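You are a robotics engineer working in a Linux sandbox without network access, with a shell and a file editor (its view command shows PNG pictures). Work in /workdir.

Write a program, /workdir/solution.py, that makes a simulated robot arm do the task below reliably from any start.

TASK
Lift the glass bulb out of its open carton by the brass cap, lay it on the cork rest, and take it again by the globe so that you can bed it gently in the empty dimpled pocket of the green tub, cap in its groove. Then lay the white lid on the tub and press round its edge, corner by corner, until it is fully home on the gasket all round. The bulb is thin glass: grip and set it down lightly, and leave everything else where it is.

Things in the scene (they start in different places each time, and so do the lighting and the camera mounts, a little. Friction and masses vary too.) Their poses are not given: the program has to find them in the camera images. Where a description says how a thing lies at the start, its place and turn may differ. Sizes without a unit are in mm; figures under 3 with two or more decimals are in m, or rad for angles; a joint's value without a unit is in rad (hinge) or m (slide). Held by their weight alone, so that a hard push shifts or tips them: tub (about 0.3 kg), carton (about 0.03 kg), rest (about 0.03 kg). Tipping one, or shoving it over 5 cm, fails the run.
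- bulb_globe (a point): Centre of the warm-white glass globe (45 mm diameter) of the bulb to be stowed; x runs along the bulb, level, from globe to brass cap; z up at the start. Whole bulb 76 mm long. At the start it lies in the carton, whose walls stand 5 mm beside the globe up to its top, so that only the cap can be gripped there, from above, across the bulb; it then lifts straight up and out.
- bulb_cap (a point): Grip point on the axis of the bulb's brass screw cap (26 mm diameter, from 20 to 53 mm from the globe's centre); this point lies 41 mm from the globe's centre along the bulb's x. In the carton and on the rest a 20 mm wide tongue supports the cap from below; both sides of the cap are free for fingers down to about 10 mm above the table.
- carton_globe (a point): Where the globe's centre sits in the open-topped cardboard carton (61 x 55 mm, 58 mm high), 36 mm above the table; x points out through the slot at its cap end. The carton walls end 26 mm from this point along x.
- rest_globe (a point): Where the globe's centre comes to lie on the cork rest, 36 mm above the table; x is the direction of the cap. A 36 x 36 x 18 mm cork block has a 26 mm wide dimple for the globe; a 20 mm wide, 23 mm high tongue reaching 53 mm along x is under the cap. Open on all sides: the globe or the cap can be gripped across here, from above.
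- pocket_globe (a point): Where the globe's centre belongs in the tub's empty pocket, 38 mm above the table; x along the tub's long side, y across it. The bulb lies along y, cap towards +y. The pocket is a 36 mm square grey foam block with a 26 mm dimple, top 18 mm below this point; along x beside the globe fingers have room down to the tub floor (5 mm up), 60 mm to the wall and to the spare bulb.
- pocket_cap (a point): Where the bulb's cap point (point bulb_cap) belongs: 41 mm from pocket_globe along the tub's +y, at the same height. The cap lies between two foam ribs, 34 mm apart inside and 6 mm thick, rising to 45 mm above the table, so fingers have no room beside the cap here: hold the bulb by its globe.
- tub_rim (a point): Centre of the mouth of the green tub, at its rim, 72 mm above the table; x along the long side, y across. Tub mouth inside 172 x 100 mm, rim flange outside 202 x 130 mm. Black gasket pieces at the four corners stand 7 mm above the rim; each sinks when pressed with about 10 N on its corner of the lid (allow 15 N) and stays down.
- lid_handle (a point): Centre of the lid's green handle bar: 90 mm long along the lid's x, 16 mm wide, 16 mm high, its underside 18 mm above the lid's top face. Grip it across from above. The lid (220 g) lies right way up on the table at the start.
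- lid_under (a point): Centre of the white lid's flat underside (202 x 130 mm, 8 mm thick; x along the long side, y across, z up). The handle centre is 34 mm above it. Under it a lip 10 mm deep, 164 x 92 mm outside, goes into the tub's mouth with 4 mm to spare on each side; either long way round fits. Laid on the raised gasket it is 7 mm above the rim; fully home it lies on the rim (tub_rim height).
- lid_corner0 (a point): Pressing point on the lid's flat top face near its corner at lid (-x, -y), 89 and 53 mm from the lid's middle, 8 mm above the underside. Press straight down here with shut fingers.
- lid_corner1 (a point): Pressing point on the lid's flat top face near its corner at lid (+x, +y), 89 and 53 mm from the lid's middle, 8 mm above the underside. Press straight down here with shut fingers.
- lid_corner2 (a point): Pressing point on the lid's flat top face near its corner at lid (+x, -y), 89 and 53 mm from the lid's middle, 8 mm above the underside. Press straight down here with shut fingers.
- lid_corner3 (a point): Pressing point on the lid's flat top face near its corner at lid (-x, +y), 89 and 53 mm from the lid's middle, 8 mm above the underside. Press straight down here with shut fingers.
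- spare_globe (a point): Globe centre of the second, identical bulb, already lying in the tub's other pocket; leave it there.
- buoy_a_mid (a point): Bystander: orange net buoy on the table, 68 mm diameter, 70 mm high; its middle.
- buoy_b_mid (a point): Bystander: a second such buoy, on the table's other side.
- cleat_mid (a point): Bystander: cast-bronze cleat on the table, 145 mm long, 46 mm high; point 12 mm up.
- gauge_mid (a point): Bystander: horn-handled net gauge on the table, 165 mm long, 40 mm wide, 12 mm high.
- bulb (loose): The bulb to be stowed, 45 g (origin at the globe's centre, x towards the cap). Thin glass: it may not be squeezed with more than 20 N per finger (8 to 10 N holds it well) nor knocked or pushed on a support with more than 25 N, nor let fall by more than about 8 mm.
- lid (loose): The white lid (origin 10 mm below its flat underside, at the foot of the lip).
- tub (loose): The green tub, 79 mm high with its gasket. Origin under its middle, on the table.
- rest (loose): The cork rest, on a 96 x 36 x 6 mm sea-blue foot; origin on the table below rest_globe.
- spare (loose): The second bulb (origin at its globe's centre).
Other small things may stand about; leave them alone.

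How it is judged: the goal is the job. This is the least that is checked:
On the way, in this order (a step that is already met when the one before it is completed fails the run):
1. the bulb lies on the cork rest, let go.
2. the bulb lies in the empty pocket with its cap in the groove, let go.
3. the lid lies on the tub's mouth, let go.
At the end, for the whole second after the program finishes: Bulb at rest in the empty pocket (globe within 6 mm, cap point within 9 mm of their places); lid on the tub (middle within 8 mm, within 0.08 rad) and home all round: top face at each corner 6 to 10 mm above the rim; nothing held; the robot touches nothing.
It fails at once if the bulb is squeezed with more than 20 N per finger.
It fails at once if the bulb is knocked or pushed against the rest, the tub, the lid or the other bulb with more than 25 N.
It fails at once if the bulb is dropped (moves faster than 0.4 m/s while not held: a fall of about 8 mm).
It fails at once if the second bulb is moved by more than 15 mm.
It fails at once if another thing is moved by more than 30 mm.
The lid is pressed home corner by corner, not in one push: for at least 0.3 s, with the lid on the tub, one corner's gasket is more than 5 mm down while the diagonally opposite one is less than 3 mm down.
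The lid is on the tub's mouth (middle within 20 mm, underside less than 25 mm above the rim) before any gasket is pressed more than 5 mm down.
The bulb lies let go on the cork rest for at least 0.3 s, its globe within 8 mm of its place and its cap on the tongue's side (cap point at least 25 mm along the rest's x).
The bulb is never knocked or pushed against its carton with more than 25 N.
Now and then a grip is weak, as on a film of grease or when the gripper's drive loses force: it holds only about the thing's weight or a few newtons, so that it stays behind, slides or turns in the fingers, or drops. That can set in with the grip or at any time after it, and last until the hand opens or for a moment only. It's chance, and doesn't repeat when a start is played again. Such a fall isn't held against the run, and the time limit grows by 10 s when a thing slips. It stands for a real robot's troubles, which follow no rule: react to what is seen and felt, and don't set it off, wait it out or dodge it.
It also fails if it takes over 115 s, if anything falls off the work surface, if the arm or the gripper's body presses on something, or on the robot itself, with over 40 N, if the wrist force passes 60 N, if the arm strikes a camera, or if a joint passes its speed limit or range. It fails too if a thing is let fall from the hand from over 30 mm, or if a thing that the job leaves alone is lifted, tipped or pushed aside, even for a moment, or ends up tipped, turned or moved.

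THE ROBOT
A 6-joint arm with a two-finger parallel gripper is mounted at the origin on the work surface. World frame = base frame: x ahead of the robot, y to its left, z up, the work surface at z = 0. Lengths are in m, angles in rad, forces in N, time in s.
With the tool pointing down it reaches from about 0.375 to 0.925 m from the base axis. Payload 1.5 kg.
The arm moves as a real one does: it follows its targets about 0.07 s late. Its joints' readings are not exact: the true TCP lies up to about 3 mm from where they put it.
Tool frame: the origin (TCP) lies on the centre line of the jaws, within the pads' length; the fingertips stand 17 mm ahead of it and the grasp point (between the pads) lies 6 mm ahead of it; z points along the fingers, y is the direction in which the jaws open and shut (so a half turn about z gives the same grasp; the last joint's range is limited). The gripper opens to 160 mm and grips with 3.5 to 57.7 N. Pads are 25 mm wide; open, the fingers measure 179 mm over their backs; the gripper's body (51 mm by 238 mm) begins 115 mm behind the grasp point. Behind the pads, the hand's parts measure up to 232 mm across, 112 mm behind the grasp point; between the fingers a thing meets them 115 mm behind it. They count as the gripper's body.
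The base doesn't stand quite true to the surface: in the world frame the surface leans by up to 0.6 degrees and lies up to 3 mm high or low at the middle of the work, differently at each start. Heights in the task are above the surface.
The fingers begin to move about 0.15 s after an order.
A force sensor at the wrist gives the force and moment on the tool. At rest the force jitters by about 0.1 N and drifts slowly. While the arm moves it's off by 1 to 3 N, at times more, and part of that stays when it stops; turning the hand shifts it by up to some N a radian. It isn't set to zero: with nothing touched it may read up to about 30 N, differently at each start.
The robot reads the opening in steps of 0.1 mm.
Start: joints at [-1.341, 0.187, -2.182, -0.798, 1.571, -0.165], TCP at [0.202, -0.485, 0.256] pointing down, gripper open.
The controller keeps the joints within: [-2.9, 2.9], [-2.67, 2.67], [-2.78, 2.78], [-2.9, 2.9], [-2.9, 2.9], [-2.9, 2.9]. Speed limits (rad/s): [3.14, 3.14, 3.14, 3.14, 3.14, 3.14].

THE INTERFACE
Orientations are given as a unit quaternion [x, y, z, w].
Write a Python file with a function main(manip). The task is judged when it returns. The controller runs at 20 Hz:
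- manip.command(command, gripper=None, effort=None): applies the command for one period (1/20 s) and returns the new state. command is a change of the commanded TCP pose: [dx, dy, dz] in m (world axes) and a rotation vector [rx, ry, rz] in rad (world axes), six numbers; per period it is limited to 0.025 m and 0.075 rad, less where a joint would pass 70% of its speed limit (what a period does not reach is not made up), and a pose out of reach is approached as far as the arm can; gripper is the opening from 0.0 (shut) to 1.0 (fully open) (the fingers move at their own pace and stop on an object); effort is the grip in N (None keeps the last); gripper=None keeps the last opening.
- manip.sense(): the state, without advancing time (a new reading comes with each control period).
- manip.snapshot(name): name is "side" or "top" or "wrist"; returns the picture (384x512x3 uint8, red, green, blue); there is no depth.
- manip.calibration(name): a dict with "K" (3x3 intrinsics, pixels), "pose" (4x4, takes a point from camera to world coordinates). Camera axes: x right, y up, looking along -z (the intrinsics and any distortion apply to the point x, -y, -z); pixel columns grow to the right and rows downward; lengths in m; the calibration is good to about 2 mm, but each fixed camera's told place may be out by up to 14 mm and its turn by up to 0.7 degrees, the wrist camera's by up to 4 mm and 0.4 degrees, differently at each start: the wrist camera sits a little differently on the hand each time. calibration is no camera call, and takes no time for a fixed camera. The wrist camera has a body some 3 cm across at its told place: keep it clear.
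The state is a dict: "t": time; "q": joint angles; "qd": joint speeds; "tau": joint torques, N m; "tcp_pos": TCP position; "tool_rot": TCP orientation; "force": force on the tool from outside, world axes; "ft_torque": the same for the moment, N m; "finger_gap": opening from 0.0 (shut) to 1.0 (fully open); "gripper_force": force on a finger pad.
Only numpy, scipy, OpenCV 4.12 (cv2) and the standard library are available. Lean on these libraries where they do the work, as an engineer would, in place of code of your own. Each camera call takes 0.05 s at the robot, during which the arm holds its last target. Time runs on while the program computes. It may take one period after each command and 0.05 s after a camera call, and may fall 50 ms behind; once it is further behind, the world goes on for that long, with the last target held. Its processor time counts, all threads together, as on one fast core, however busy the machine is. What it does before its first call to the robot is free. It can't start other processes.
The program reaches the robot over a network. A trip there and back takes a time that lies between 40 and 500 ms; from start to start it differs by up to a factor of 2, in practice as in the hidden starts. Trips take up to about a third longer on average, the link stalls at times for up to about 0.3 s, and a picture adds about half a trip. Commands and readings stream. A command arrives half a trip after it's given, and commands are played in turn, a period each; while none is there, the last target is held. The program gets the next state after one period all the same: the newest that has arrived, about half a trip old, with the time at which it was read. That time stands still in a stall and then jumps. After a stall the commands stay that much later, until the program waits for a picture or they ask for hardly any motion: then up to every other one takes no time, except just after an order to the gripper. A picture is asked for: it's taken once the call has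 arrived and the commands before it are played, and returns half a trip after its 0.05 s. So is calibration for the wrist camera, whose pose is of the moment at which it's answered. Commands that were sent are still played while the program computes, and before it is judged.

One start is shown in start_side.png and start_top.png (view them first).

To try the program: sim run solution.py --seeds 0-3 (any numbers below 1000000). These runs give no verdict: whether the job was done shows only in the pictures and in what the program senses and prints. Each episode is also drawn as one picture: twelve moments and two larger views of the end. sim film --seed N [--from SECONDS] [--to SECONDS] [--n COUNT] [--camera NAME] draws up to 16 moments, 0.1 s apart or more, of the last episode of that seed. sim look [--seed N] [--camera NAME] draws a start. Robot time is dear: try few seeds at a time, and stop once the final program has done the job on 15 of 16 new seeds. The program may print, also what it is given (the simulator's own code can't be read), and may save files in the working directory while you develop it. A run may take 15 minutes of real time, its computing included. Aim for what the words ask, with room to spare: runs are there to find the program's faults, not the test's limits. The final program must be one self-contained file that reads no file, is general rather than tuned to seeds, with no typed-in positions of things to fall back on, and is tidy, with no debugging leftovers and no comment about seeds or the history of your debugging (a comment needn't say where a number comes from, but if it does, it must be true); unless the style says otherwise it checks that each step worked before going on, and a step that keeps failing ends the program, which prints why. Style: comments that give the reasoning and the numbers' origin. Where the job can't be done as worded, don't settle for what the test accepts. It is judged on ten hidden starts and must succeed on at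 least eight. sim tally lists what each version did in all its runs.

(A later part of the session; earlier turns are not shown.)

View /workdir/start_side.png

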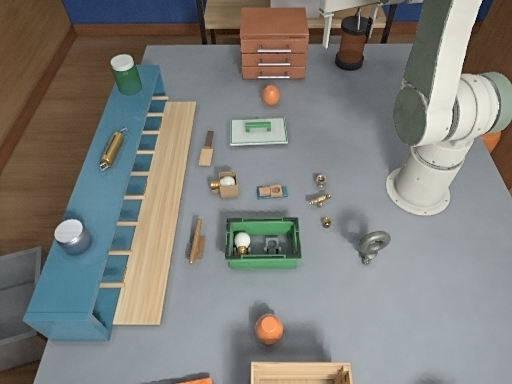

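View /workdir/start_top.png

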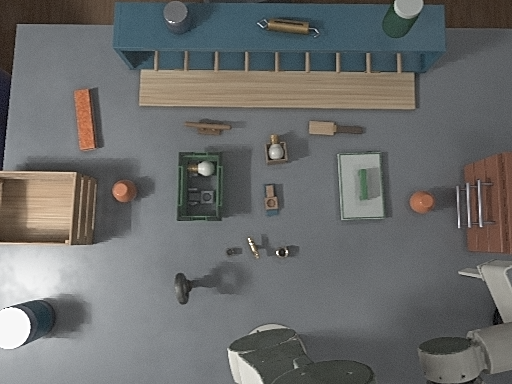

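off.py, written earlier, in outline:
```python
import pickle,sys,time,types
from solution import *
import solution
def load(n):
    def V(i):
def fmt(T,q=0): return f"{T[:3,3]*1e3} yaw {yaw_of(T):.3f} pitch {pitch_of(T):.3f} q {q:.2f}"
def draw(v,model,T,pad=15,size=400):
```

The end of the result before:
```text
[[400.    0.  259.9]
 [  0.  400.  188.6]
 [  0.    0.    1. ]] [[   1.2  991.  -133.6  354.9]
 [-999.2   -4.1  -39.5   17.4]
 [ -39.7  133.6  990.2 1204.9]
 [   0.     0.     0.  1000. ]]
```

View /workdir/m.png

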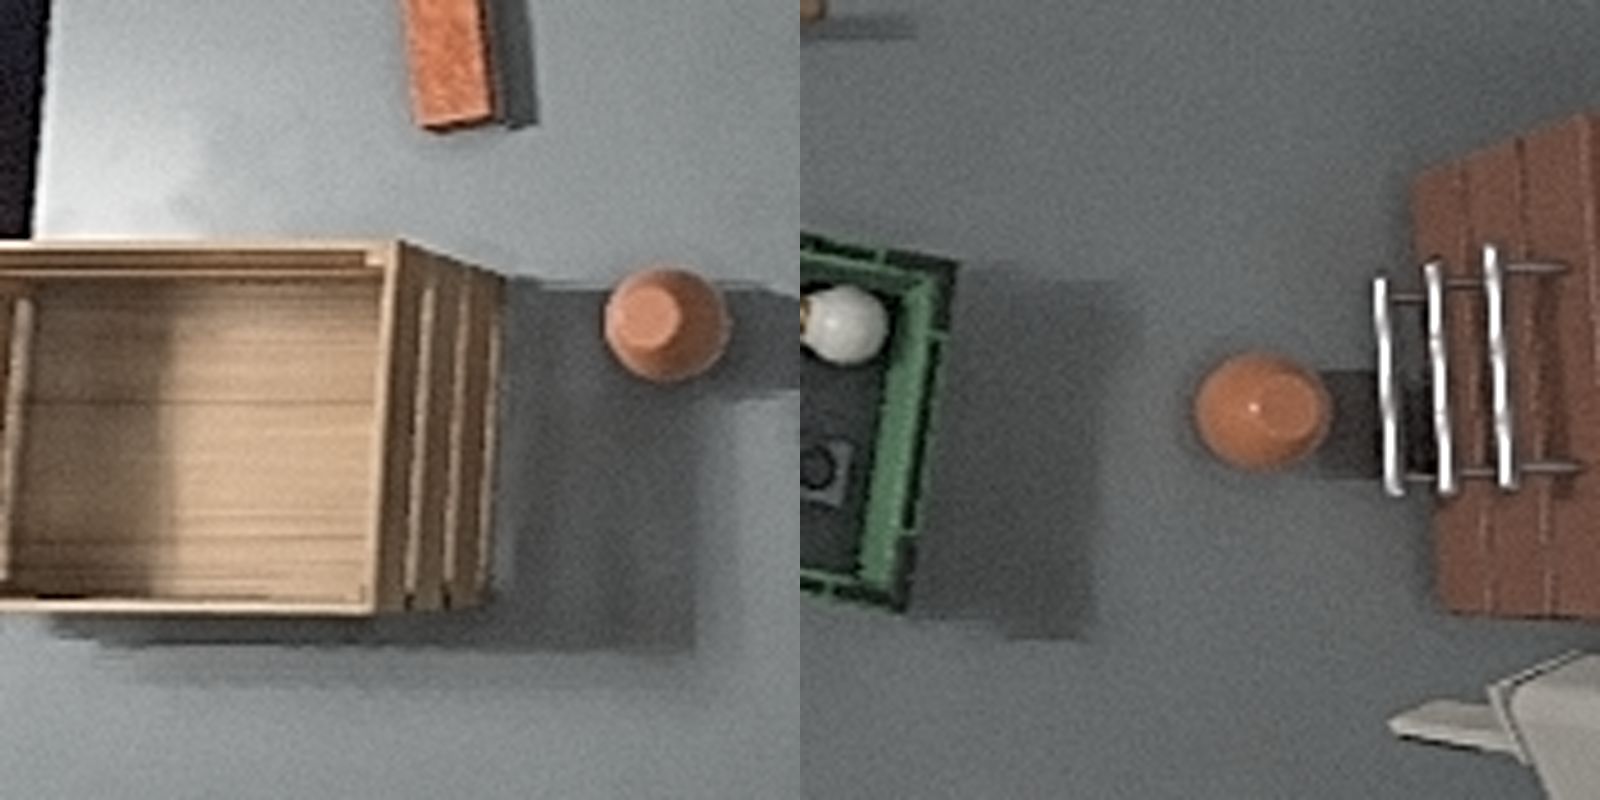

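```bash
cd /workdir && python3 - <<'E'
from off import *
import pickle
log,pics=pickle.load(open('d/r0.pkl','rb'))
c=[p for p in pics if p[0]=='cal_top'][0][1];K=np.array(c['K']);P=np.array(c['pose'])
def ray(u,v): return P[:3,:3]@np.array([(u-K[0,2])/K[0,0],-(v-K[1,2])/K[1,1],-1])
def on(u,v,z): r=ray(u,v);return P[:3,3]+r*(z-P[2,3])/r[2]
def h(b,t):
    B=on(*b,0);zs=np.linspace(0,.4,401);e=[norm((on(*t,z)-B)[:2]) for z in zs];return B*1e3,zs[np.argmin(e)],min(e)
L=lambda x,y:(x/5,130+y/5);R=lambda x,y:(352+(x-800)/5,130+y/5)
print('crate',h(L(503,278),L(400,240)),h(L(490,605),L(372,613)))
print('chest',h(R(1412,180),R(1590,117)))
for z in (.13,.15,.17): print(on(*R(1497,370),z)*1e3)
E
```

```text
crate (array([528.9, 559. ,   0. ]), np.float64(0.133), np.float64(0.002377377977373197)) (array([328.9, 555.9,   0. ]), np.float64(0.14300000000000002), np.float64(0.001273130262685789))
chest (array([ 583.2, -578.5,    0. ]), np.float64(0.182), np.float64(0.0026787253273651145))
[ 456.4 -551.1  130. ]
[ 454.5 -540.6  150. ]
[ 452.6 -530.   170. ]
```

```bash
cd /workdir && sim run solution.py --seeds 104-107; sim tally | tail -1
```

```text
seed 104: ran (71.83 s, 1.85 s of it while the program computed)
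  peaks (forces smoothed over 0.04 s; joint_speed as a share of its limit): {'wrist_N': 29.92, 'joint_speed': 0.57}
  printed:
     17.8 s  bulb on the rest
     30.1 s  bulb in its pocket
     45.9 s  lid on the tub
     70.4 s  corners felt at [-0.6 -0.5  1.   0.3] mm, lid seen at -0.9 mm
     70.4 s  lid home all round
seed 105: ran (68.81 s, 1.95 s of it while the program computed)
  peaks (forces smoothed over 0.04 s; joint_speed as a share of its limit): {'wrist_N': 28.89, 'joint_speed': 0.59}
  printed:
     17.5 s  bulb on the rest
     30.3 s  bulb in its pocket
     44.1 s  lid on the tub
     67.3 s  corners felt at [-0.7 -0.   1.2  0.1] mm, lid seen at -1.0 mm
     67.3 s  lid home all round
seed 106: ran (88.2 s, 1.88 s of it while the program computed)
  peaks (forces smoothed over 0.04 s; joint_speed as a share of its limit): {'wrist_N': 28.07, 'joint_speed': 0.31}
  printed:
     21.1 s  bulb on the rest
     36.4 s  bulb in its pocket
     44.3 s  lid: it didn't come up with the fingers
     59.4 s  lid on the tub
     86.7 s  corners felt at [ 0.7  0.8  0.3 -0.3] mm, lid seen at -0.9 mm
     86.7 s  lid home all round
seed 107: ran (74.16 s, 1.83 s of it while the program computed)
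  peaks (forces smoothed over 0.04 s; joint_speed as a share of its limit): {'wrist_N': 31.01, 'joint_speed': 0.55}
  printed:
     18.5 s  bulb on the rest
     32.3 s  bulb in its pocket
     48.3 s  lid on the tub
     72.7 s  corners felt at [-1.  -0.1  0.9 -0.6] mm, lid seen at -1.2 mm
     72.7 s  lid home all round
seed 104 drawn, picture: /workdir/pics/film_21_104.png
seed 105 drawn, picture: /workdir/pics/film_21_105.png
seed 106 drawn, picture: /workdir/pics/film_21_106.png
seed 107 drawn, picture: /workdir/pics/film_21_107.png
4 run
version 10, solution.py as it stands: 8 runs, on seeds 100-107; peak wrist force 32 N, highest fall 0 mm, largest shift of a thing to be left alone 5 mm
```

View /workdir/pics/film_21_106.png

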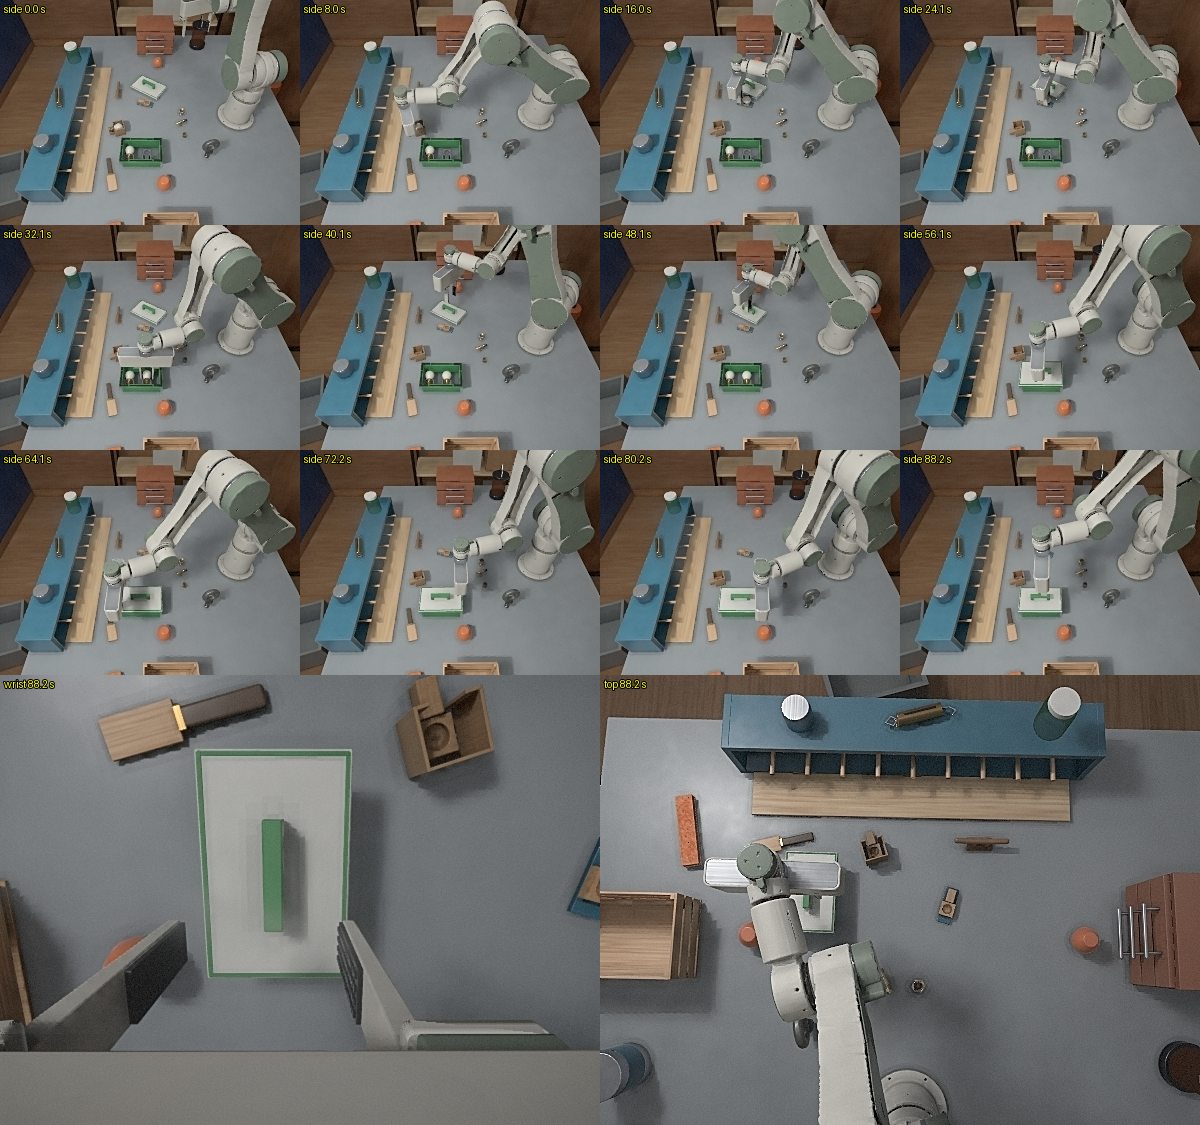

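```bash
cd /workdir && sim run solution.py --seeds 108-111; sim tally | tail -1
```

```text
seed 108: ran (74.03 s, 1.8 s of it while the program computed)
  peaks (forces smoothed over 0.04 s; joint_speed as a share of its limit): {'wrist_N': 29.15, 'joint_speed': 0.58}
  printed:
     17.6 s  bulb on the rest
     32.1 s  bulb in its pocket
     48.4 s  lid on the tub
     72.6 s  corners felt at [ 0.7  0.7 -0.1 -0.7] mm, lid seen at -0.9 mm
     72.6 s  lid home all round
seed 109: ran (75.35 s, 1.75 s of it while the program computed)
  peaks (forces smoothed over 0.04 s; joint_speed as a share of its limit): {'wrist_N': 29.46, 'joint_speed': 0.35}
  printed:
     17.7 s  bulb on the rest
     31.7 s  bulb in its pocket
     46.7 s  lid on the tub
     73.9 s  corners felt at [-0.7  0.9  0.7 -1.4] mm, lid seen at -1.0 mm
     73.9 s  lid home all round
seed 110: ran (74.01 s, 1.7 s of it while the program computed)
  peaks (forces smoothed over 0.04 s; joint_speed as a share of its limit): {'wrist_N': 35.62, 'joint_speed': 0.32}
  printed:
     18.3 s  bulb on the rest
     31.9 s  bulb in its pocket
     47.3 s  lid on the tub
     72.5 s  corners felt at [ 0.3  0.8 -0.3 -1.2] mm, lid seen at -0.8 mm
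     72.5 s  lid home all round
seed 111: ran (72.71 s, 1.77 s of it while the program computed)
  peaks (forces smoothed over 0.04 s; joint_speed as a share of its limit): {'wrist_N': 26.9, 'joint_speed': 0.58}
  printed:
     17.6 s  bulb on the rest
     31.2 s  bulb in its pocket
     46.5 s  lid on the tub
     71.2 s  corners felt at [-0.6  0.4  1.1 -0.4] mm, lid seen at -0.6 mm
     71.2 s  lid home all round
seed 108 drawn, picture: /workdir/pics/film_25_108.png
seed 109 drawn, picture: /workdir/pics/film_25_109.png
seed 110 drawn, picture: /workdir/pics/film_25_110.png
seed 111 drawn, picture: /workdir/pics/film_25_111.png
4 run
version 10, solution.py as it stands: 12 runs, on seeds 100-111; peak wrist force 36 N, highest fall 0 mm, largest shift of a thing to be left alone 5 mm
```

```bash
cd /workdir && sim run solution.py --seeds 112-115; sim tally | tail -1
```

```text
seed 112: ran (80.7 s, 2.24 s of it while the program computed)
  peaks (forces smoothed over 0.04 s; joint_speed as a share of its limit): {'wrist_N': 39.63, 'joint_speed': 0.44}
  printed:
     10.3 s  bulb: it didn't come up with the fingers
     23.9 s  bulb on the rest
     36.6 s  bulb in its pocket
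     43.7 s  lid: it didn't come up with the fingers
     57.2 s  lid on the tub
     79.3 s  corners felt at [-0.2  0.7 -0.2 -1. ] mm, lid seen at -0.9 mm
     79.3 s  lid home all round
seed 113: ran (71.83 s, 1.77 s of it while the program computed)
  peaks (forces smoothed over 0.04 s; joint_speed as a share of its limit): {'wrist_N': 28.95, 'joint_speed': 0.59}
  printed:
     17.9 s  bulb on the rest
     30.6 s  bulb in its pocket
     45.5 s  lid on the tub
     70.3 s  corners felt at [-0.5 -0.3  0.6 -0.2] mm, lid seen at -0.9 mm
     70.3 s  lid home all round
seed 114: ran (69.29 s, 1.93 s of it while the program computed)
  peaks (forces smoothed over 0.04 s; joint_speed as a share of its limit): {'wrist_N': 27.71, 'joint_speed': 0.41}
  printed:
     16.5 s  bulb on the rest
     29.6 s  bulb in its pocket
     44.1 s  lid on the tub
     67.8 s  corners felt at [-0.7  0.5  0.4 -1.5] mm, lid seen at -1.3 mm
     67.8 s  lid home all round
seed 115: ran (77.31 s, 1.97 s of it while the program computed)
  peaks (forces smoothed over 0.04 s; joint_speed as a share of its limit): {'wrist_N': 29.39, 'joint_speed': 0.33}
  printed:
     19.2 s  bulb on the rest
     33.2 s  bulb in its pocket
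     49.8 s  lid on the tub
     75.8 s  corners felt at [-1.  -0.   1.1 -0.3] mm, lid seen at -1.1 mm
     75.8 s  lid home all round
seed 112 drawn, picture: /workdir/pics/film_29_112.png
seed 113 drawn, picture: /workdir/pics/film_29_113.png
seed 114 drawn, picture: /workdir/pics/film_29_114.png
seed 115 drawn, picture: /workdir/pics/film_29_115.png
4 run
version 10, solution.py as it stands: 16 runs, on seeds 100-115; peak wrist force 40 N, highest fall 0 mm, largest shift of a thing to be left alone 5 mm
```

```bash
cd /workdir && sim film --seed 112 --from 7.5 --to 13.5 --n 16 --camera wrist; sim film --seed 112 --from 40.5 --to 46.5 --n 16 --camera wrist; python3 - <<'E'
import cv2,glob,numpy as np
ims=[]
for s in range(100,116):
    im=cv2.imread(glob.glob(f'pics/film_*_{s}.png')[0])
    t=cv2.resize(im[675:1125,0:600],(400,300),interpolation=cv2.INTER_AREA);cv2.putText(t,str(s),(330,25),0,.8,(0,255,255),2);ims.append(t)
cv2.imwrite('m.png',np.vstack([np.hstack(ims[i:i+4]) for i in range(0,16,4)]))
E
```

View /workdir/m.png

```text
picture: /workdir/pics/part_2_112.png
picture: /workdir/pics/part_3_112.png
```

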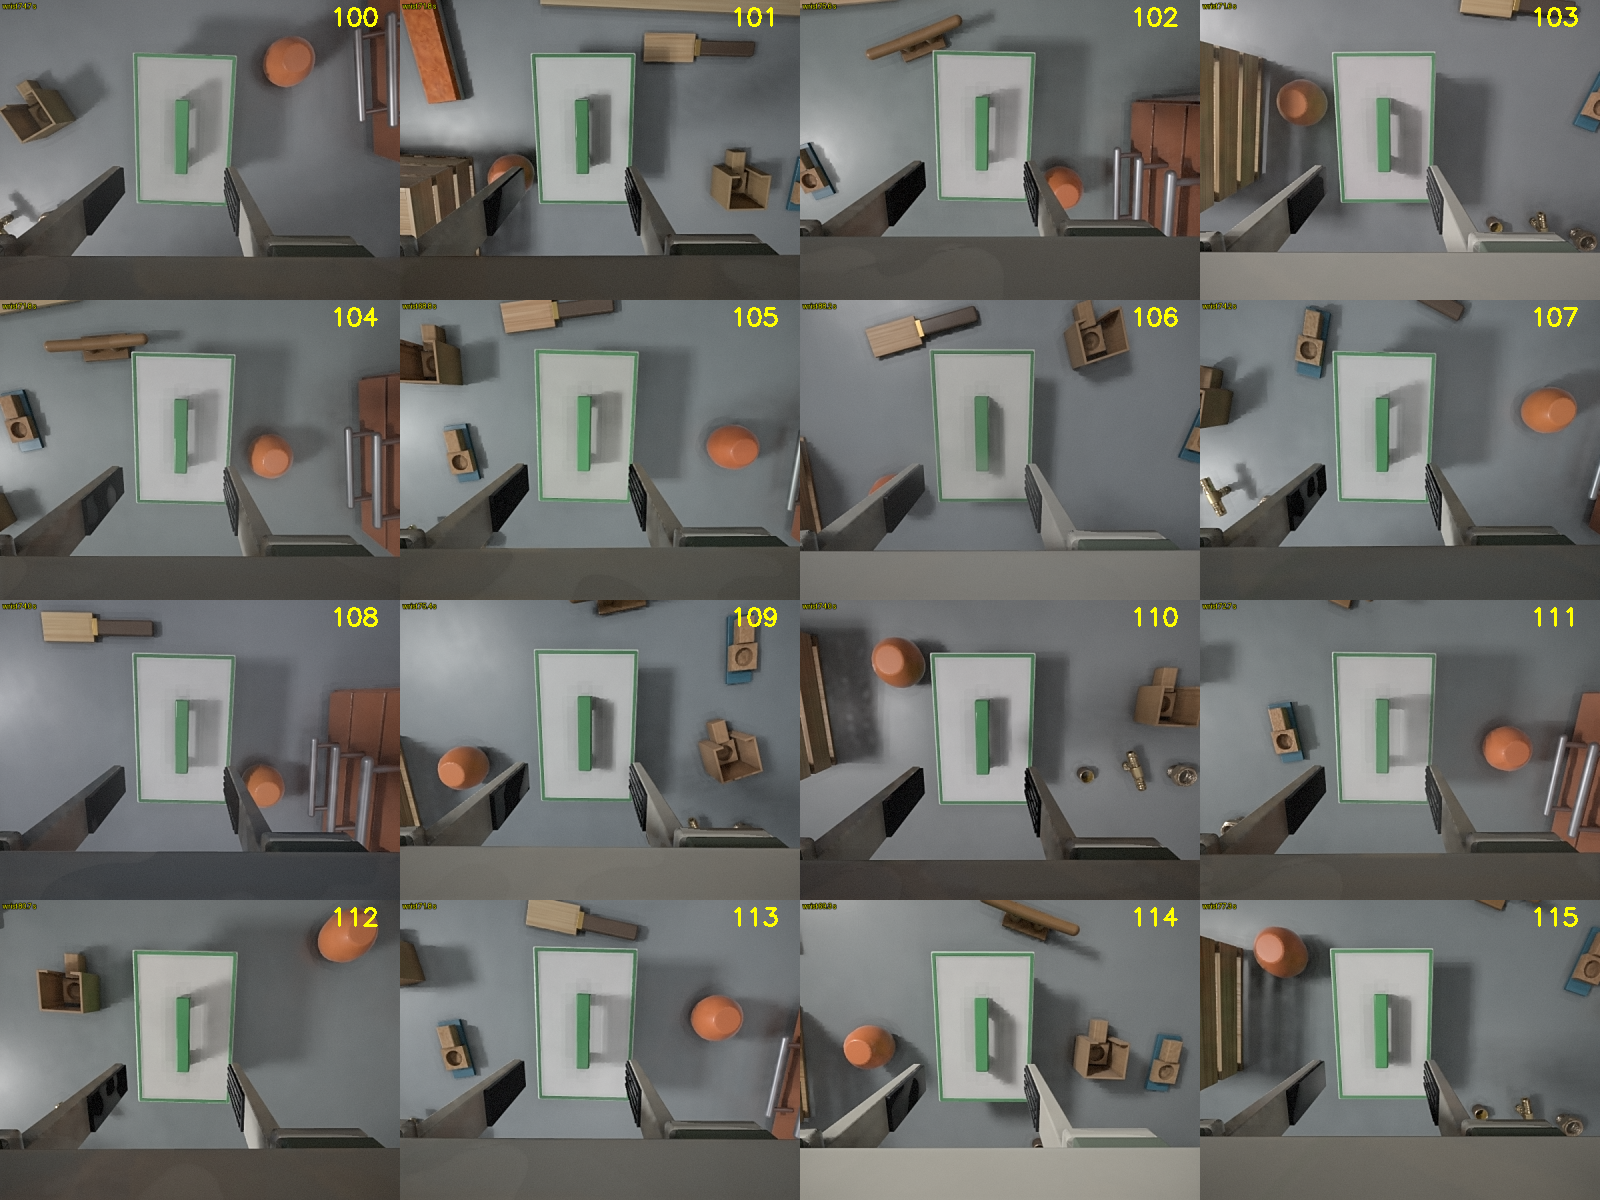

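View /workdir/pics/part_2_112.png

View /workdir/pics/part_3_112.png

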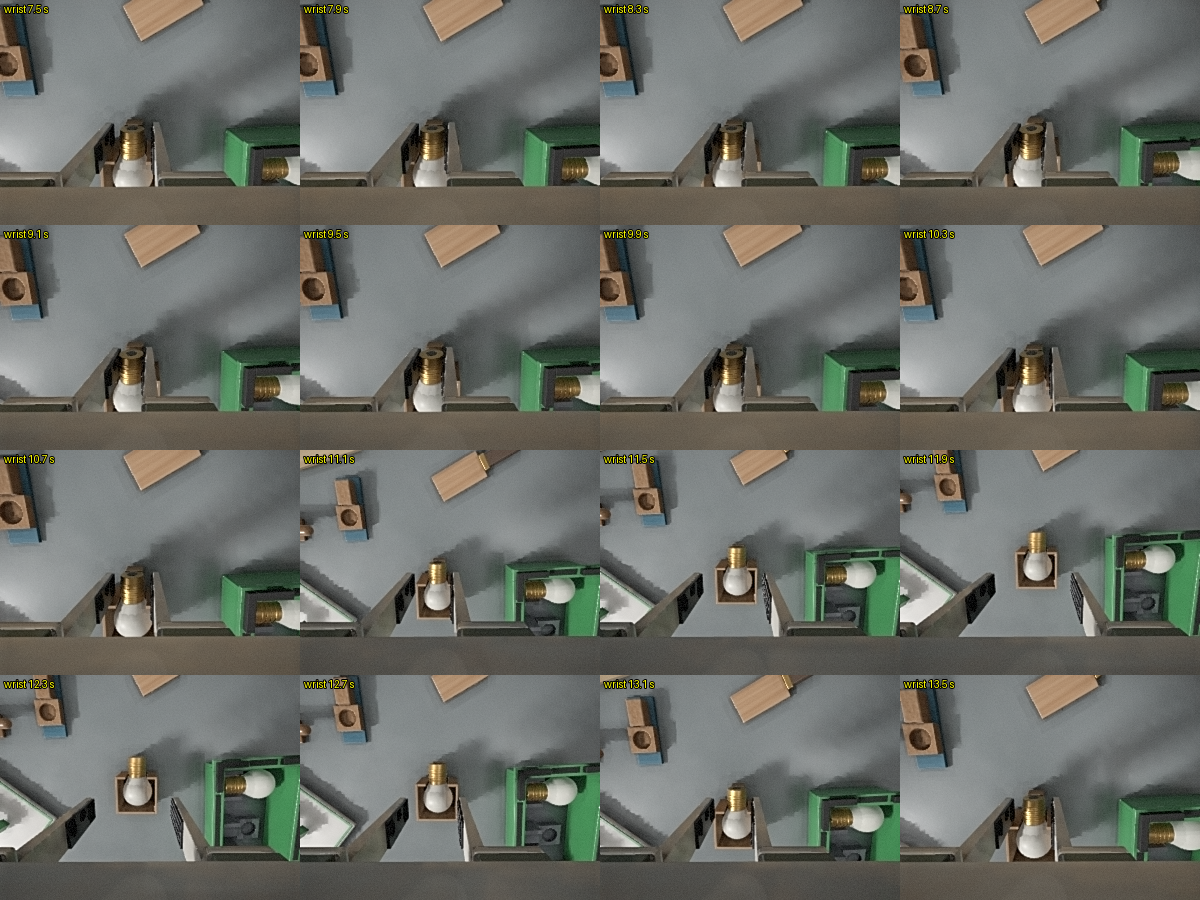

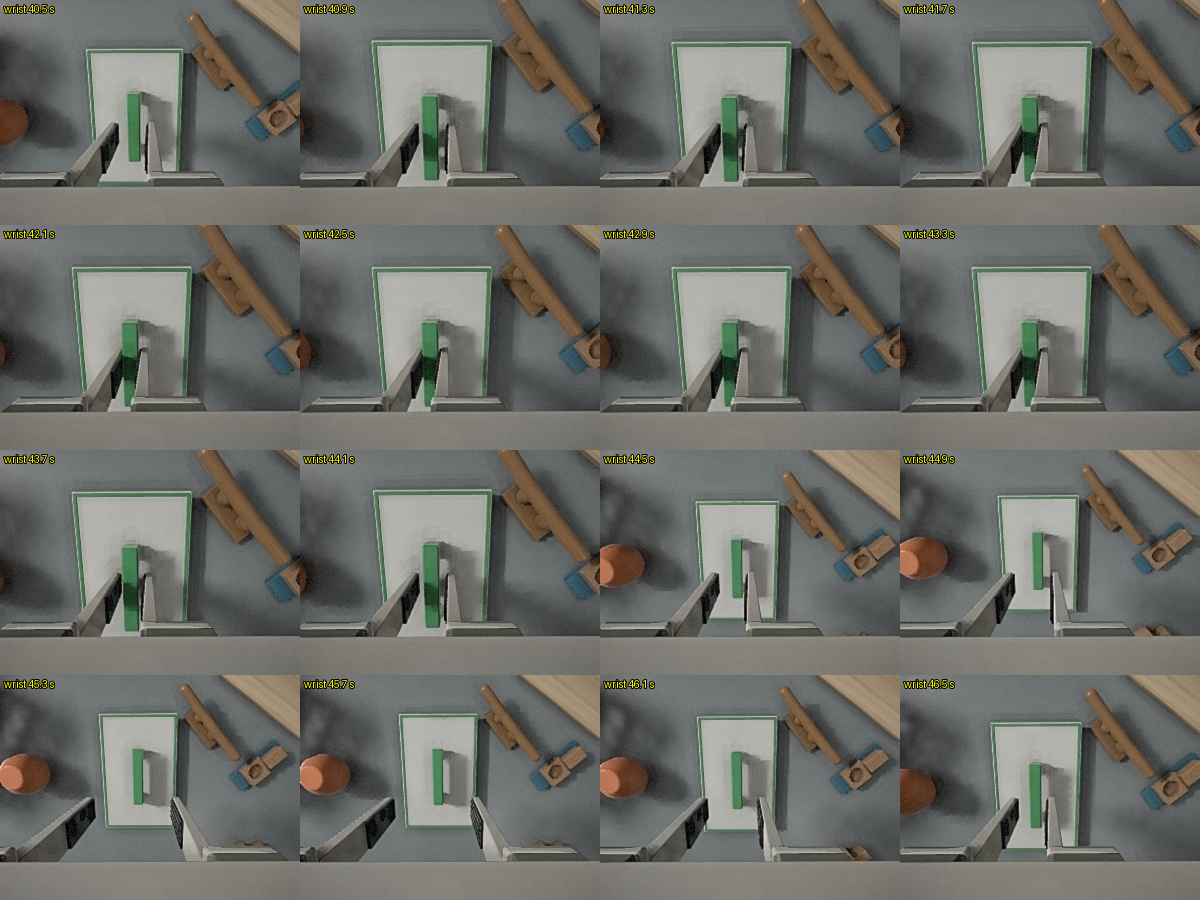

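```bash
cd /workdir && sim film --seed 106 --from 41.3 --to 44.6 --n 12 --camera wrist; sim film --seed 112 --from 41.5 --to 43.7 --n 4 --camera wrist; cat > t12.py <<'E'
from off import *
for n in range(9):
    try: j,V,pics=load(n)
    except Exception as e: print(n,e);continue
    idx=[i for i,p in enumerate(pics) if p[0]=='wrist']
    for a,b in zip(idx,idx[1:]):
        ga,gb=pics[a][2]['finger_gap']*160,pics[b][2]['finger_gap']*160
        if ga>50 and 14<gb<18:
            log=pickle.load(open(f'd/r{n}.pkl','rb'))[0]
            va=V(a);Ha=j.arm.hand
            g=level(Ha,0.01)@pose((0.02,0,0))
            T,s=locate(va,j.lid,g,4*MM,0.02);L=level(T)
            seg=[l[3] for l in log[pics[a][3]:pics[b][3]]]
            k=[i for i,x in enumerate(seg) if x['gripper_force']>20]
            if not k: continue
            held=inv(tool_pose(seg[k[0]])@HAND_IN_TOOL)@L;held[1,3]-=apply(held,HANDLE.point)[1]
            vb=V(b);now,sl=j.check_grip(vb,j.lid,HANDLE,held)
            print(n,a,b,fmt(T,s),'| held',held[:3,3]*1e3,'diff',(now-held)[:3,3]*1e3,round(pitch_of(now)-pitch_of(held),3),round(vb.support(lid_edges,j.arm.hand@now,2),2),sl)
E
python3 t12.py
```

```text
picture: /workdir/pics/part_4_106.png
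picture: /workdir/pics/part_5_112.png
0 12 13 [511.4 283.2  10.1] yaw -0.114 pitch 0.003 q 0.95 | held [ -0.4  -0.  -34.9] diff [-0.6  0.2 -0.4] 0.002 0.93 False
1 12 13 [ 417.6 -324.     4. ] yaw -1.209 pitch 0.014 q 0.94 | held [ -0.6  -0.  -34.5] diff [-0.2  0.6 -0.2] 0.001 0.92 False
4 12 13 [531.5 250.3  11.2] yaw -0.060 pitch 0.017 q 0.94 | held [ -0.2   0.  -28.4] diff [-0.1  0.2 -0.4] 0.012 0.93 False
4 16 17 [ 555.5 -127.    10.1] yaw -0.052 pitch 0.021 q 0.94 | held [ -0.1   0.1 -28.3] diff [ 0.   0.1 -0.1] 0.017 0.92 False
5 26 27 [ 557.9 -204.9    8. ] yaw -0.285 pitch 0.011 q 0.94 | held [ -0.6   0.  -28.5] diff [-0.1  0.3 -0.2] 0.006 0.92 False
7 16 17 [ 527.1 -252.3    8.8] yaw 0.196 pitch 0.011 q 0.95 | held [ -0.4   0.  -28.4] diff [-0.7 -0.  -0.2] 0.008 0.92 False
8 12 13 [491.8 307.7  11.3] yaw -0.697 pitch 0.017 q 0.94 | held [ -0.2  -0.  -28.3] diff [-0.3  0.2 -0.5] 0.008 0.93 False
8 15 16 [ 585.8 -129.7    8.8] yaw -0.026 pitch 0.016 q 0.94 | held [ -0.3  -0.  -28.3] diff [ 0.3  0.3 -0.1] 0.008 0.93 False
```

View /workdir/pics/part_4_106.png

View /workdir/pics/part_5_112.png

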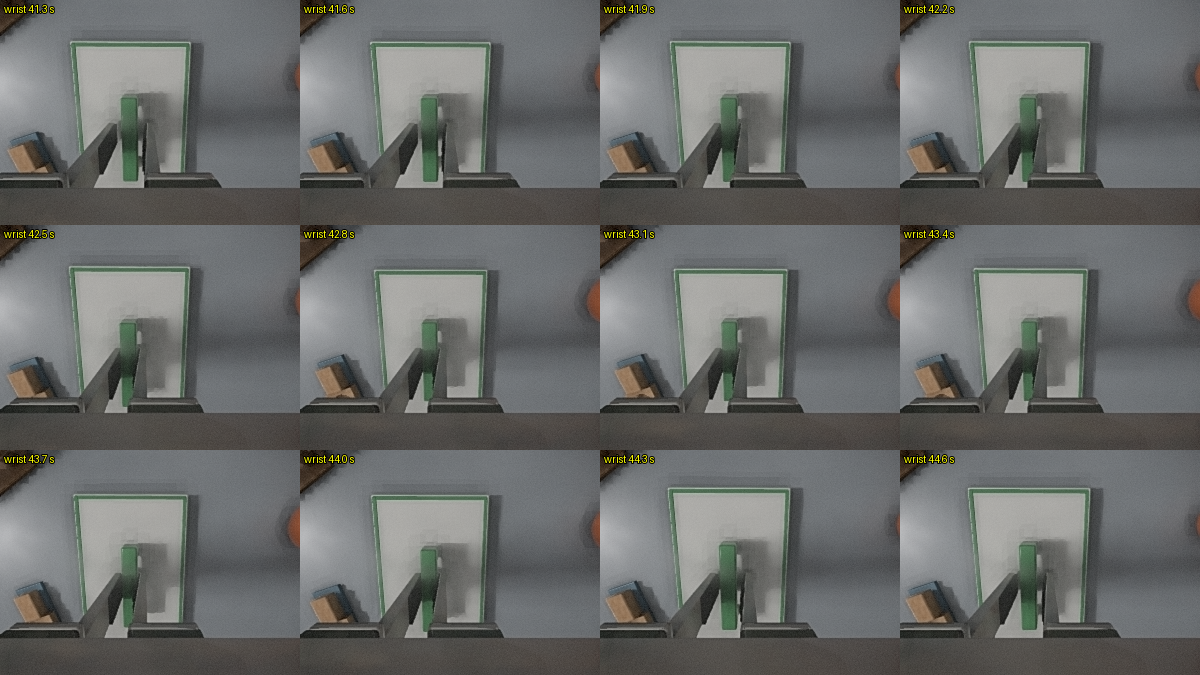

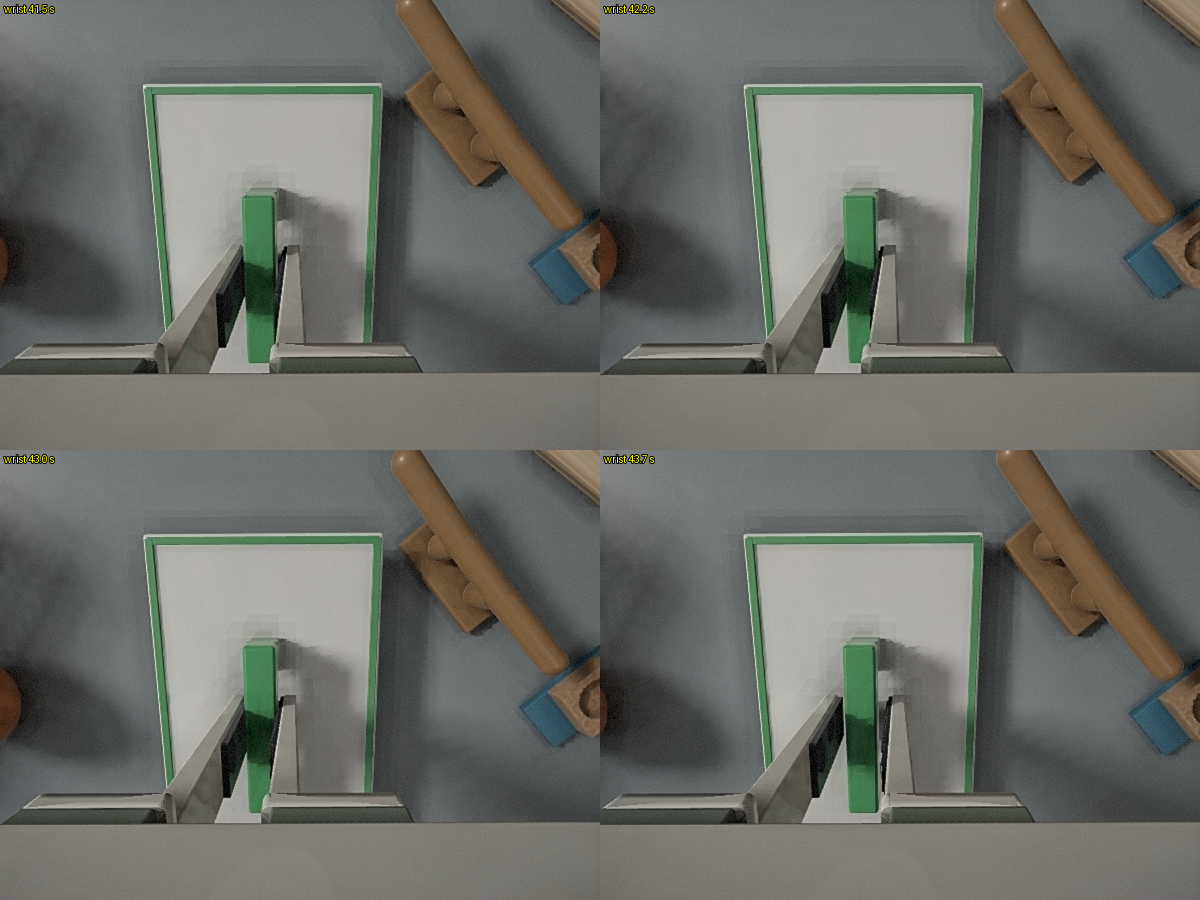

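```bash
cd /workdir && sim film --seed 112 --from 37.6 --to 40.6 --n 16 --camera wrist; sim film --seed 112 --from 46.5 --to 49.5 --n 4 --camera wrist;  sim film --seed 112 --from 39.5 --to 40.1 --n 4 --camera wrist; sim film --seed 112 --from 45.2 --to 45.8 --n 4 --camera wrist; sim film --seed 112 --from 42.4 --to 42.7 --n 4 --camera wrist; python3 - <<'E'
from off import *
for n in range(9):
    try: j,V,p=load(n)
    except Exception: continue
    print(np.array(j.arm.K)[[0,1,0,1],[0,1,2,2]], j.arm.mount[:3,3]*1e3, Rotation.from_matrix(j.arm.mount[:3,:3]).as_euler('xyz',degrees=True),j.arm.mount_support)
E
```

```text
picture: /workdir/pics/part_6_112.png
picture: /workdir/pics/part_7_112.png
picture: /workdir/pics/part_8_112.png
picture: /workdir/pics/part_9_112.png
picture: /workdir/pics/part_10_112.png
[316.6 316.6 254.5 190.4] [  70.8   21.4 -183. ] [167.6  -0.2  89.9] 0.9167307734628336
[316.6 316.6 254.5 190.4] [  67.6   21.5 -180.5] [167.6   0.1  90.1] 0.8861210615646803
[316.6 316.6 254.5 190.4] [  67.    21.7 -185.3] [167.6   0.1  90.2] 0.9158253629030367
[316.6 316.6 254.5 190.4] [  65.    20.6 -183.8] [167.6  -0.   89.8] 0.9054847968352887
[316.6 316.6 254.5 190.4] [  68.4   20.  -179.4] [167.6   0.1  90. ] 0.9198213551463479
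[316.6 316.6 254.5 190.4] [  67.9   23.  -181.5] [167.7  -0.   90.2] 0.8813679819918211
[316.6 316.6 254.5 190.4] [  68.9   23.1 -181.6] [167.7  -0.2  89.8] 0.9179390689049405
[316.6 316.6 254.5 190.4] [  68.    20.2 -181.2] [167.6  -0.1  90. ] 0.9223142357365733
[316.6 316.6 254.5 190.4] [  70.1   23.9 -184.3] [167.6   0.2  90.1] 0.9117334934561727
```

View /workdir/pics/part_6_112.png

```bash
cd /workdir && cat > t13.py <<'E'
from off import *
j,V,p=load(0);a=j.arm
def tiles(f):
    im=cv2.imread(f)[...,::-1]
    return [cv2.resize(im[r:r+450,c:c+600],(512,384),interpolation=cv2.INTER_AREA) for r in (0,450) for c in (0,600)]
tool=pose((0.5,0,0.15))@inv(HAND_IN_TOOL)
def st(gap): return dict(tcp_pos=tool[:3,3],tool_rot=Rotation.from_matrix(tool[:3,:3]).as_quat(),finger_gap=gap/160)
a.state=st(160);a.mount_support=0
for im in tiles('pics/part_9_112.png'):
    a.correct_mount(im);print(a.mount[:3,3]*1e3,a.mount_support)
a.mount_support=1
for f,g in (('part_8_112',85),('part_9_112',160)):
    for im in tiles(f'pics/{f}.png'):
        a.state=st(g);v=a.wrist_view(im);T,s=locate(v,j.lid,pose((0.52,0,0.01)),4*MM,0.02);print(f,fmt(inv(a.hand)@T,s))
a.state=st(16);held=pose((0,0,-0.028))
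for f in ('part_10_112','part_7_112'):
    for im in tiles(f'pics/{f}.png'):
        v=a.wrist_view(im);now,sl=j.check_grip(v,j.lid,HANDLE,held);print(f,fmt(now,v.support(lid_edges,a.hand@now,2)),sl)
E
python3 t13.py
```

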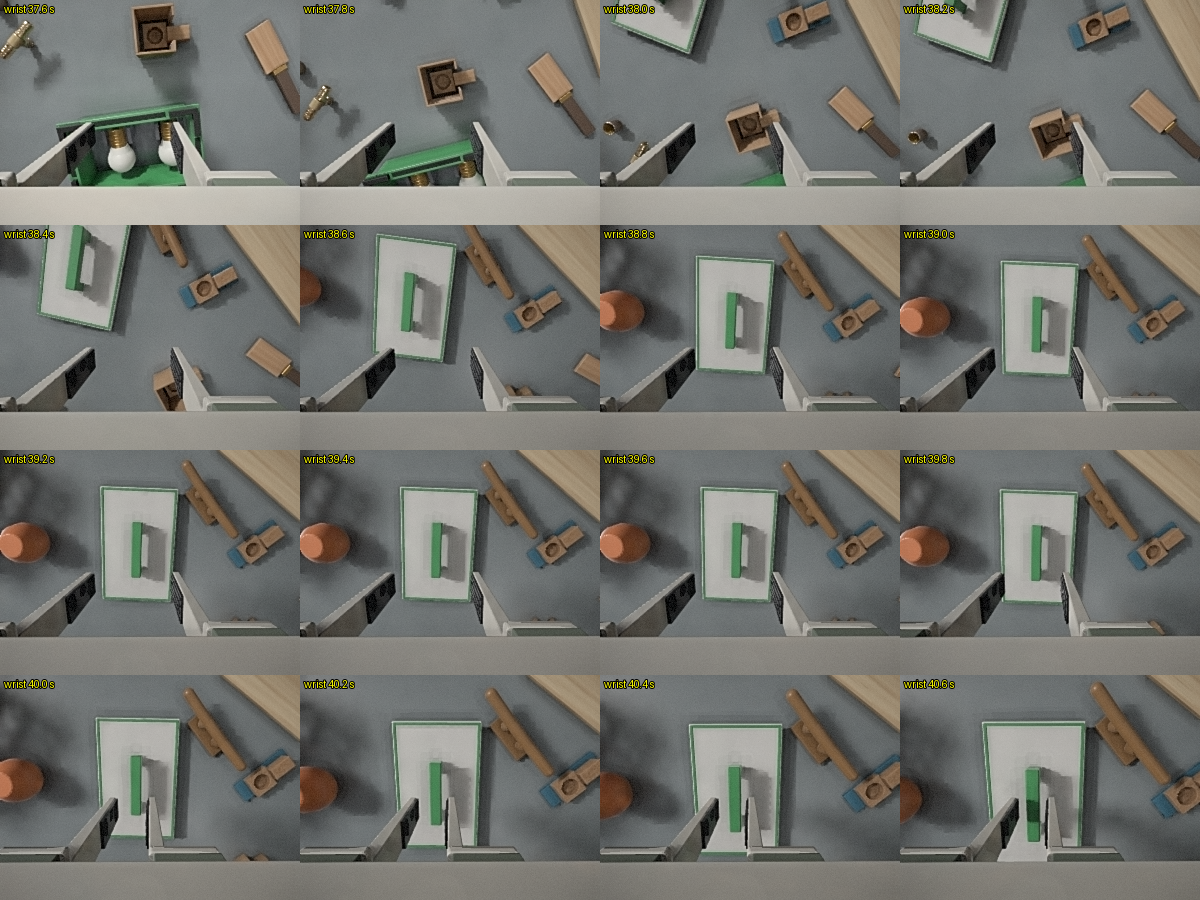

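```text
[  70.8   21.4 -183. ] 0
[  70.8   21.4 -183. ] 0
[  70.8   21.4 -183. ] 0
[  70.8   21.4 -183. ] 0
part_8_112 [  23.3    0.2 -148.5] yaw -0.035 pitch 0.007 q 0.94
part_8_112 [  22.3   -0.  -148.4] yaw -0.034 pitch 0.006 q 0.95
part_8_112 [  15.8   -0.2 -134.9] yaw -0.024 pitch 0.010 q 0.80
part_8_112 [  11.3    6.5 -140.2] yaw -0.007 pitch 0.005 q 0.43
part_9_112 [  21.4   -2.5 -144.6] yaw 0.007 pitch 0.002 q 0.91
part_9_112 [  21.9   -2.8 -143. ] yaw 0.008 pitch 0.004 q 0.90
part_9_112 [  21.6   -2.7 -142.8] yaw 0.008 pitch 0.005 q 0.90
part_9_112 [  21.6   -2.7 -142.8] yaw 0.009 pitch 0.009 q 0.90
part_10_112 [  0.7  -2.3 -31.4] yaw 0.004 pitch -0.008 q 0.91 False
part_10_112 [  0.7  -2.3 -31.4] yaw 0.004 pitch -0.007 q 0.91 False
part_10_112 [  0.7  -2.3 -31.4] yaw 0.004 pitch -0.007 q 0.91 False
part_10_112 [  0.7  -2.3 -31.4] yaw 0.004 pitch -0.007 q 0.90 False
part_7_112 [ -0.6   2.5 -64.1] yaw 0.004 pitch -0.004 q 0.60 True
part_7_112 [  1.   -1.9 -31.3] yaw 0.003 pitch -0.007 q 0.90 False
part_7_112 [  0.9  -2.3 -31.2] yaw 0.004 pitch -0.008 q 0.91 False
part_7_112 [  0.9  -2.2 -31.1] yaw 0.004 pitch -0.008 q 0.91 False
```

```bash
cd /workdir && cat > t14.py <<'E'
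from off import *
j,V,p=load(0);a=j.arm
def tiles(f):
    im=cv2.imread(f)[...,::-1]
    return [cv2.resize(im[r:r+450,c:c+600],(512,384),interpolation=cv2.INTER_AREA) for r in (0,450) for c in (0,600)]
tool=pose((0.5,0,0.15))@inv(HAND_IN_TOOL)
def st(gap): return dict(tcp_pos=tool[:3,3],tool_rot=Rotation.from_matrix(tool[:3,:3]).as_quat(),finger_gap=gap/160)
a.mount_support=1
a.mount=shifted(a.mount,(-0.0007,-0.0023,-0.003))
a.state=st(16);rng=np.random.default_rng(0)
ims=tiles('pics/part_10_112.png');bad=0;D=[]
for k in range(300):
    im=np.uint8(np.clip(ims[k%4]+rng.normal(0,2,ims[0].shape),0,255))
    v=a.wrist_view(im);held=pose(np.array((0,0,-0.028))+rng.normal(0,1e-3,3)*(1,0.3,1),rng.normal(0,.005))
    now,sl=j.check_grip(v,j.lid,HANDLE,held);D.append(now[:3,3]*1e3)
    if sl: bad+=1;print(fmt(held),'->',fmt(now,v.support(lid_edges,a.hand@now,2)))
print(bad,np.mean(D,0),np.std(D,0))
E
python3 t14.py | tail -20; sim film --seed 112 --from 41.7 --to 43.2 --n 16 --camera wrist
```

```text
0 [ -0.    0.  -28.4] [0. 0. 0.]
picture: /workdir/pics/part_11_112.png
```

```bash
cd /workdir && cat > t15.py <<'E'
from off import *
rows=[]
for n in range(9):
    log,pics=pickle.load(open(f'd/r{n}.pkl','rb'))
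    for i,(name,im,s,k) in enumerate(pics):
        if name!='wrist' or k==0 or k+3>=len(log): continue
        nx=[l[3] for l in log[k:k+3]]
        rows.append((n,i,s['t']-log[k-1][3]['t'],nx[0]['t']-s['t'],nx[1]['t']-s['t'],norm(np.array(nx[0]['tcp_pos'])-s['tcp_pos'])*1e3,norm(s['qd'])*1e3))
R=np.array(rows);np.set_printoptions(precision=2)
print(len(R));print(np.percentile(R[:,2:],[0,5,50,95,100],axis=0));print(R[np.argsort(-R[:,5])[:8]]);print(R[np.argsort(R[:,2])[:8]]);print(R[np.argsort(-R[:,6])[:8]])
E
python3 t15.py
```

```text
159
[[ 0.25  0.    0.07  0.    0.82]
 [ 0.27  0.04  0.09  0.02  1.54]
 [ 0.34  0.19  0.24  0.12  3.71]
 [ 0.47  0.3   0.35  0.61  8.5 ]
 [ 0.65  0.45  0.49  1.1  26.23]]
[[ 5.    8.    0.41  0.22  0.27  1.1   4.56]
 [ 6.   17.    0.43  0.21  0.26  1.05 15.66]
 [ 2.   18.    0.37  0.23  0.27  0.9   8.5 ]
 [ 2.   13.    0.35  0.24  0.28  0.81  1.31]
 [ 3.   20.    0.29  0.26  0.31  0.76  8.68]
 [ 5.    5.    0.37  0.15  0.21  0.64  5.11]
 [ 4.   14.    0.3   0.24  0.32  0.62 12.01]
 [ 5.   16.    0.35  0.22  0.25  0.61  8.52]]
[[ 3.   17.    0.25  0.17  0.22  0.02  5.47]
 [ 3.   14.    0.25  0.17  0.23  0.18  1.46]
 [ 3.   15.    0.25  0.23  0.3   0.22  3.6 ]
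 [ 3.    4.    0.26  0.07  0.12  0.09  3.93]
 [ 3.   13.    0.26  0.23  0.29  0.45  2.68]
 [ 4.   12.    0.26  0.    0.17  0.    2.64]
 [ 3.    7.    0.27  0.26  0.31  0.4   1.72]
 [ 3.    8.    0.27  0.23  0.27  0.17  5.07]]
[[ 2.   20.    0.34  0.04  0.09  0.08 26.23]
 [ 6.   17.    0.43  0.21  0.26  1.05 15.66]
 [ 2.   14.    0.38  0.21  0.26  0.61 12.96]
 [ 4.   14.    0.3   0.24  0.32  0.62 12.01]
 [ 3.   27.    0.33  0.2   0.24  0.37 11.8 ]
 [ 2.   10.    0.34  0.19  0.24  0.52 10.52]
 [ 3.   20.    0.29  0.26  0.31  0.76  8.68]
 [ 5.   16.    0.35  0.22  0.25  0.61  8.52]]
```

```bash
cd /workdir && python3 - <<'E'
import subprocess,cv2,numpy as np
T={100:(21.4,34.5),101:(16.8,30.6),102:(18.5,32.7),103:(17.9,30.7),104:(17.8,30.1),105:(17.5,30.3),106:(21.1,36.4),107:(18.5,32.3),108:(17.6,32.1),109:(17.7,31.7),110:(18.3,31.9),111:(17.6,31.2),112:(23.9,36.6),113:(17.9,30.6),114:(16.5,29.6),115:(19.2,33.2)}
ims=[]
for s,(a,b) in T.items():
    o=subprocess.run(f'sim film --seed {s} --from {a} --to {b} --n 2 --camera wrist',shell=True,capture_output=True,text=True).stdout
    im=cv2.imread(o.split()[-1]);w=im.shape[1]//2;k=w/600
    l=im[int(120*k):int(330*k),int(200*k):int(340*k)];r=im[int(120*k):int(330*k),w+int(160*k):w+int(420*k)]
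    t=cv2.resize(np.hstack([l,r]),(400,210));cv2.putText(t,str(s),(5,20),0,.6,(0,255,255),2);ims.append(t)
cv2.imwrite('m.png',np.vstack([np.hstack(ims[i:i+4]) for i in range(0,16,4)]))
E
sim tally | tail -1; grep -n -i -E 'seed|debug|open\(|pickle' solution.py
```

View /workdir/m.png

```text
version 10, solution.py as it stands: 16 runs, on seeds 100-115; peak wrist force 40 N, highest fall 0 mm, largest shift of a thing to be left alone 5 mm
```

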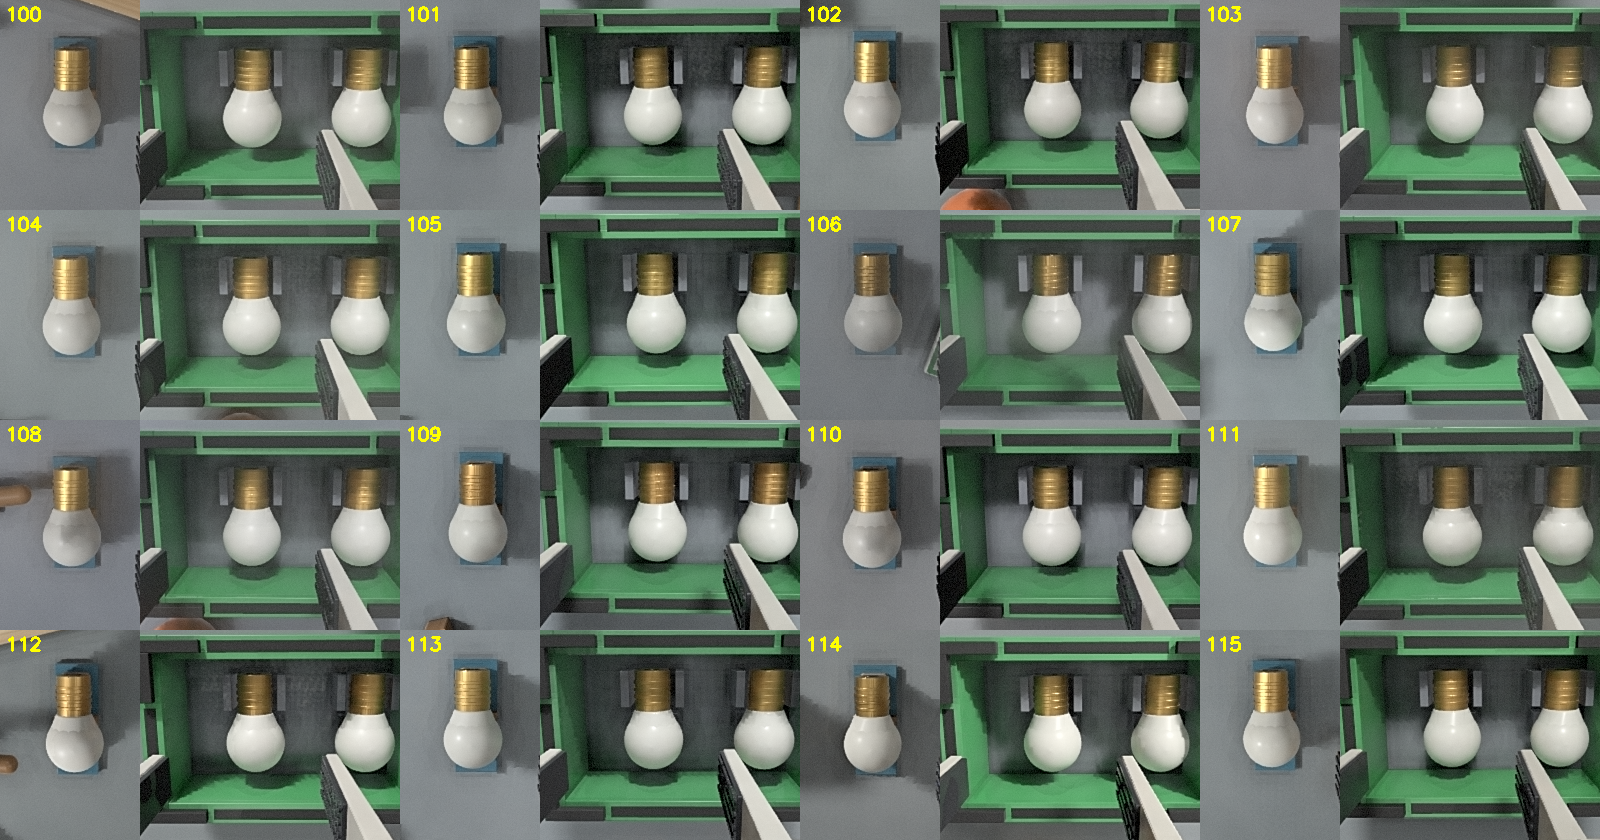

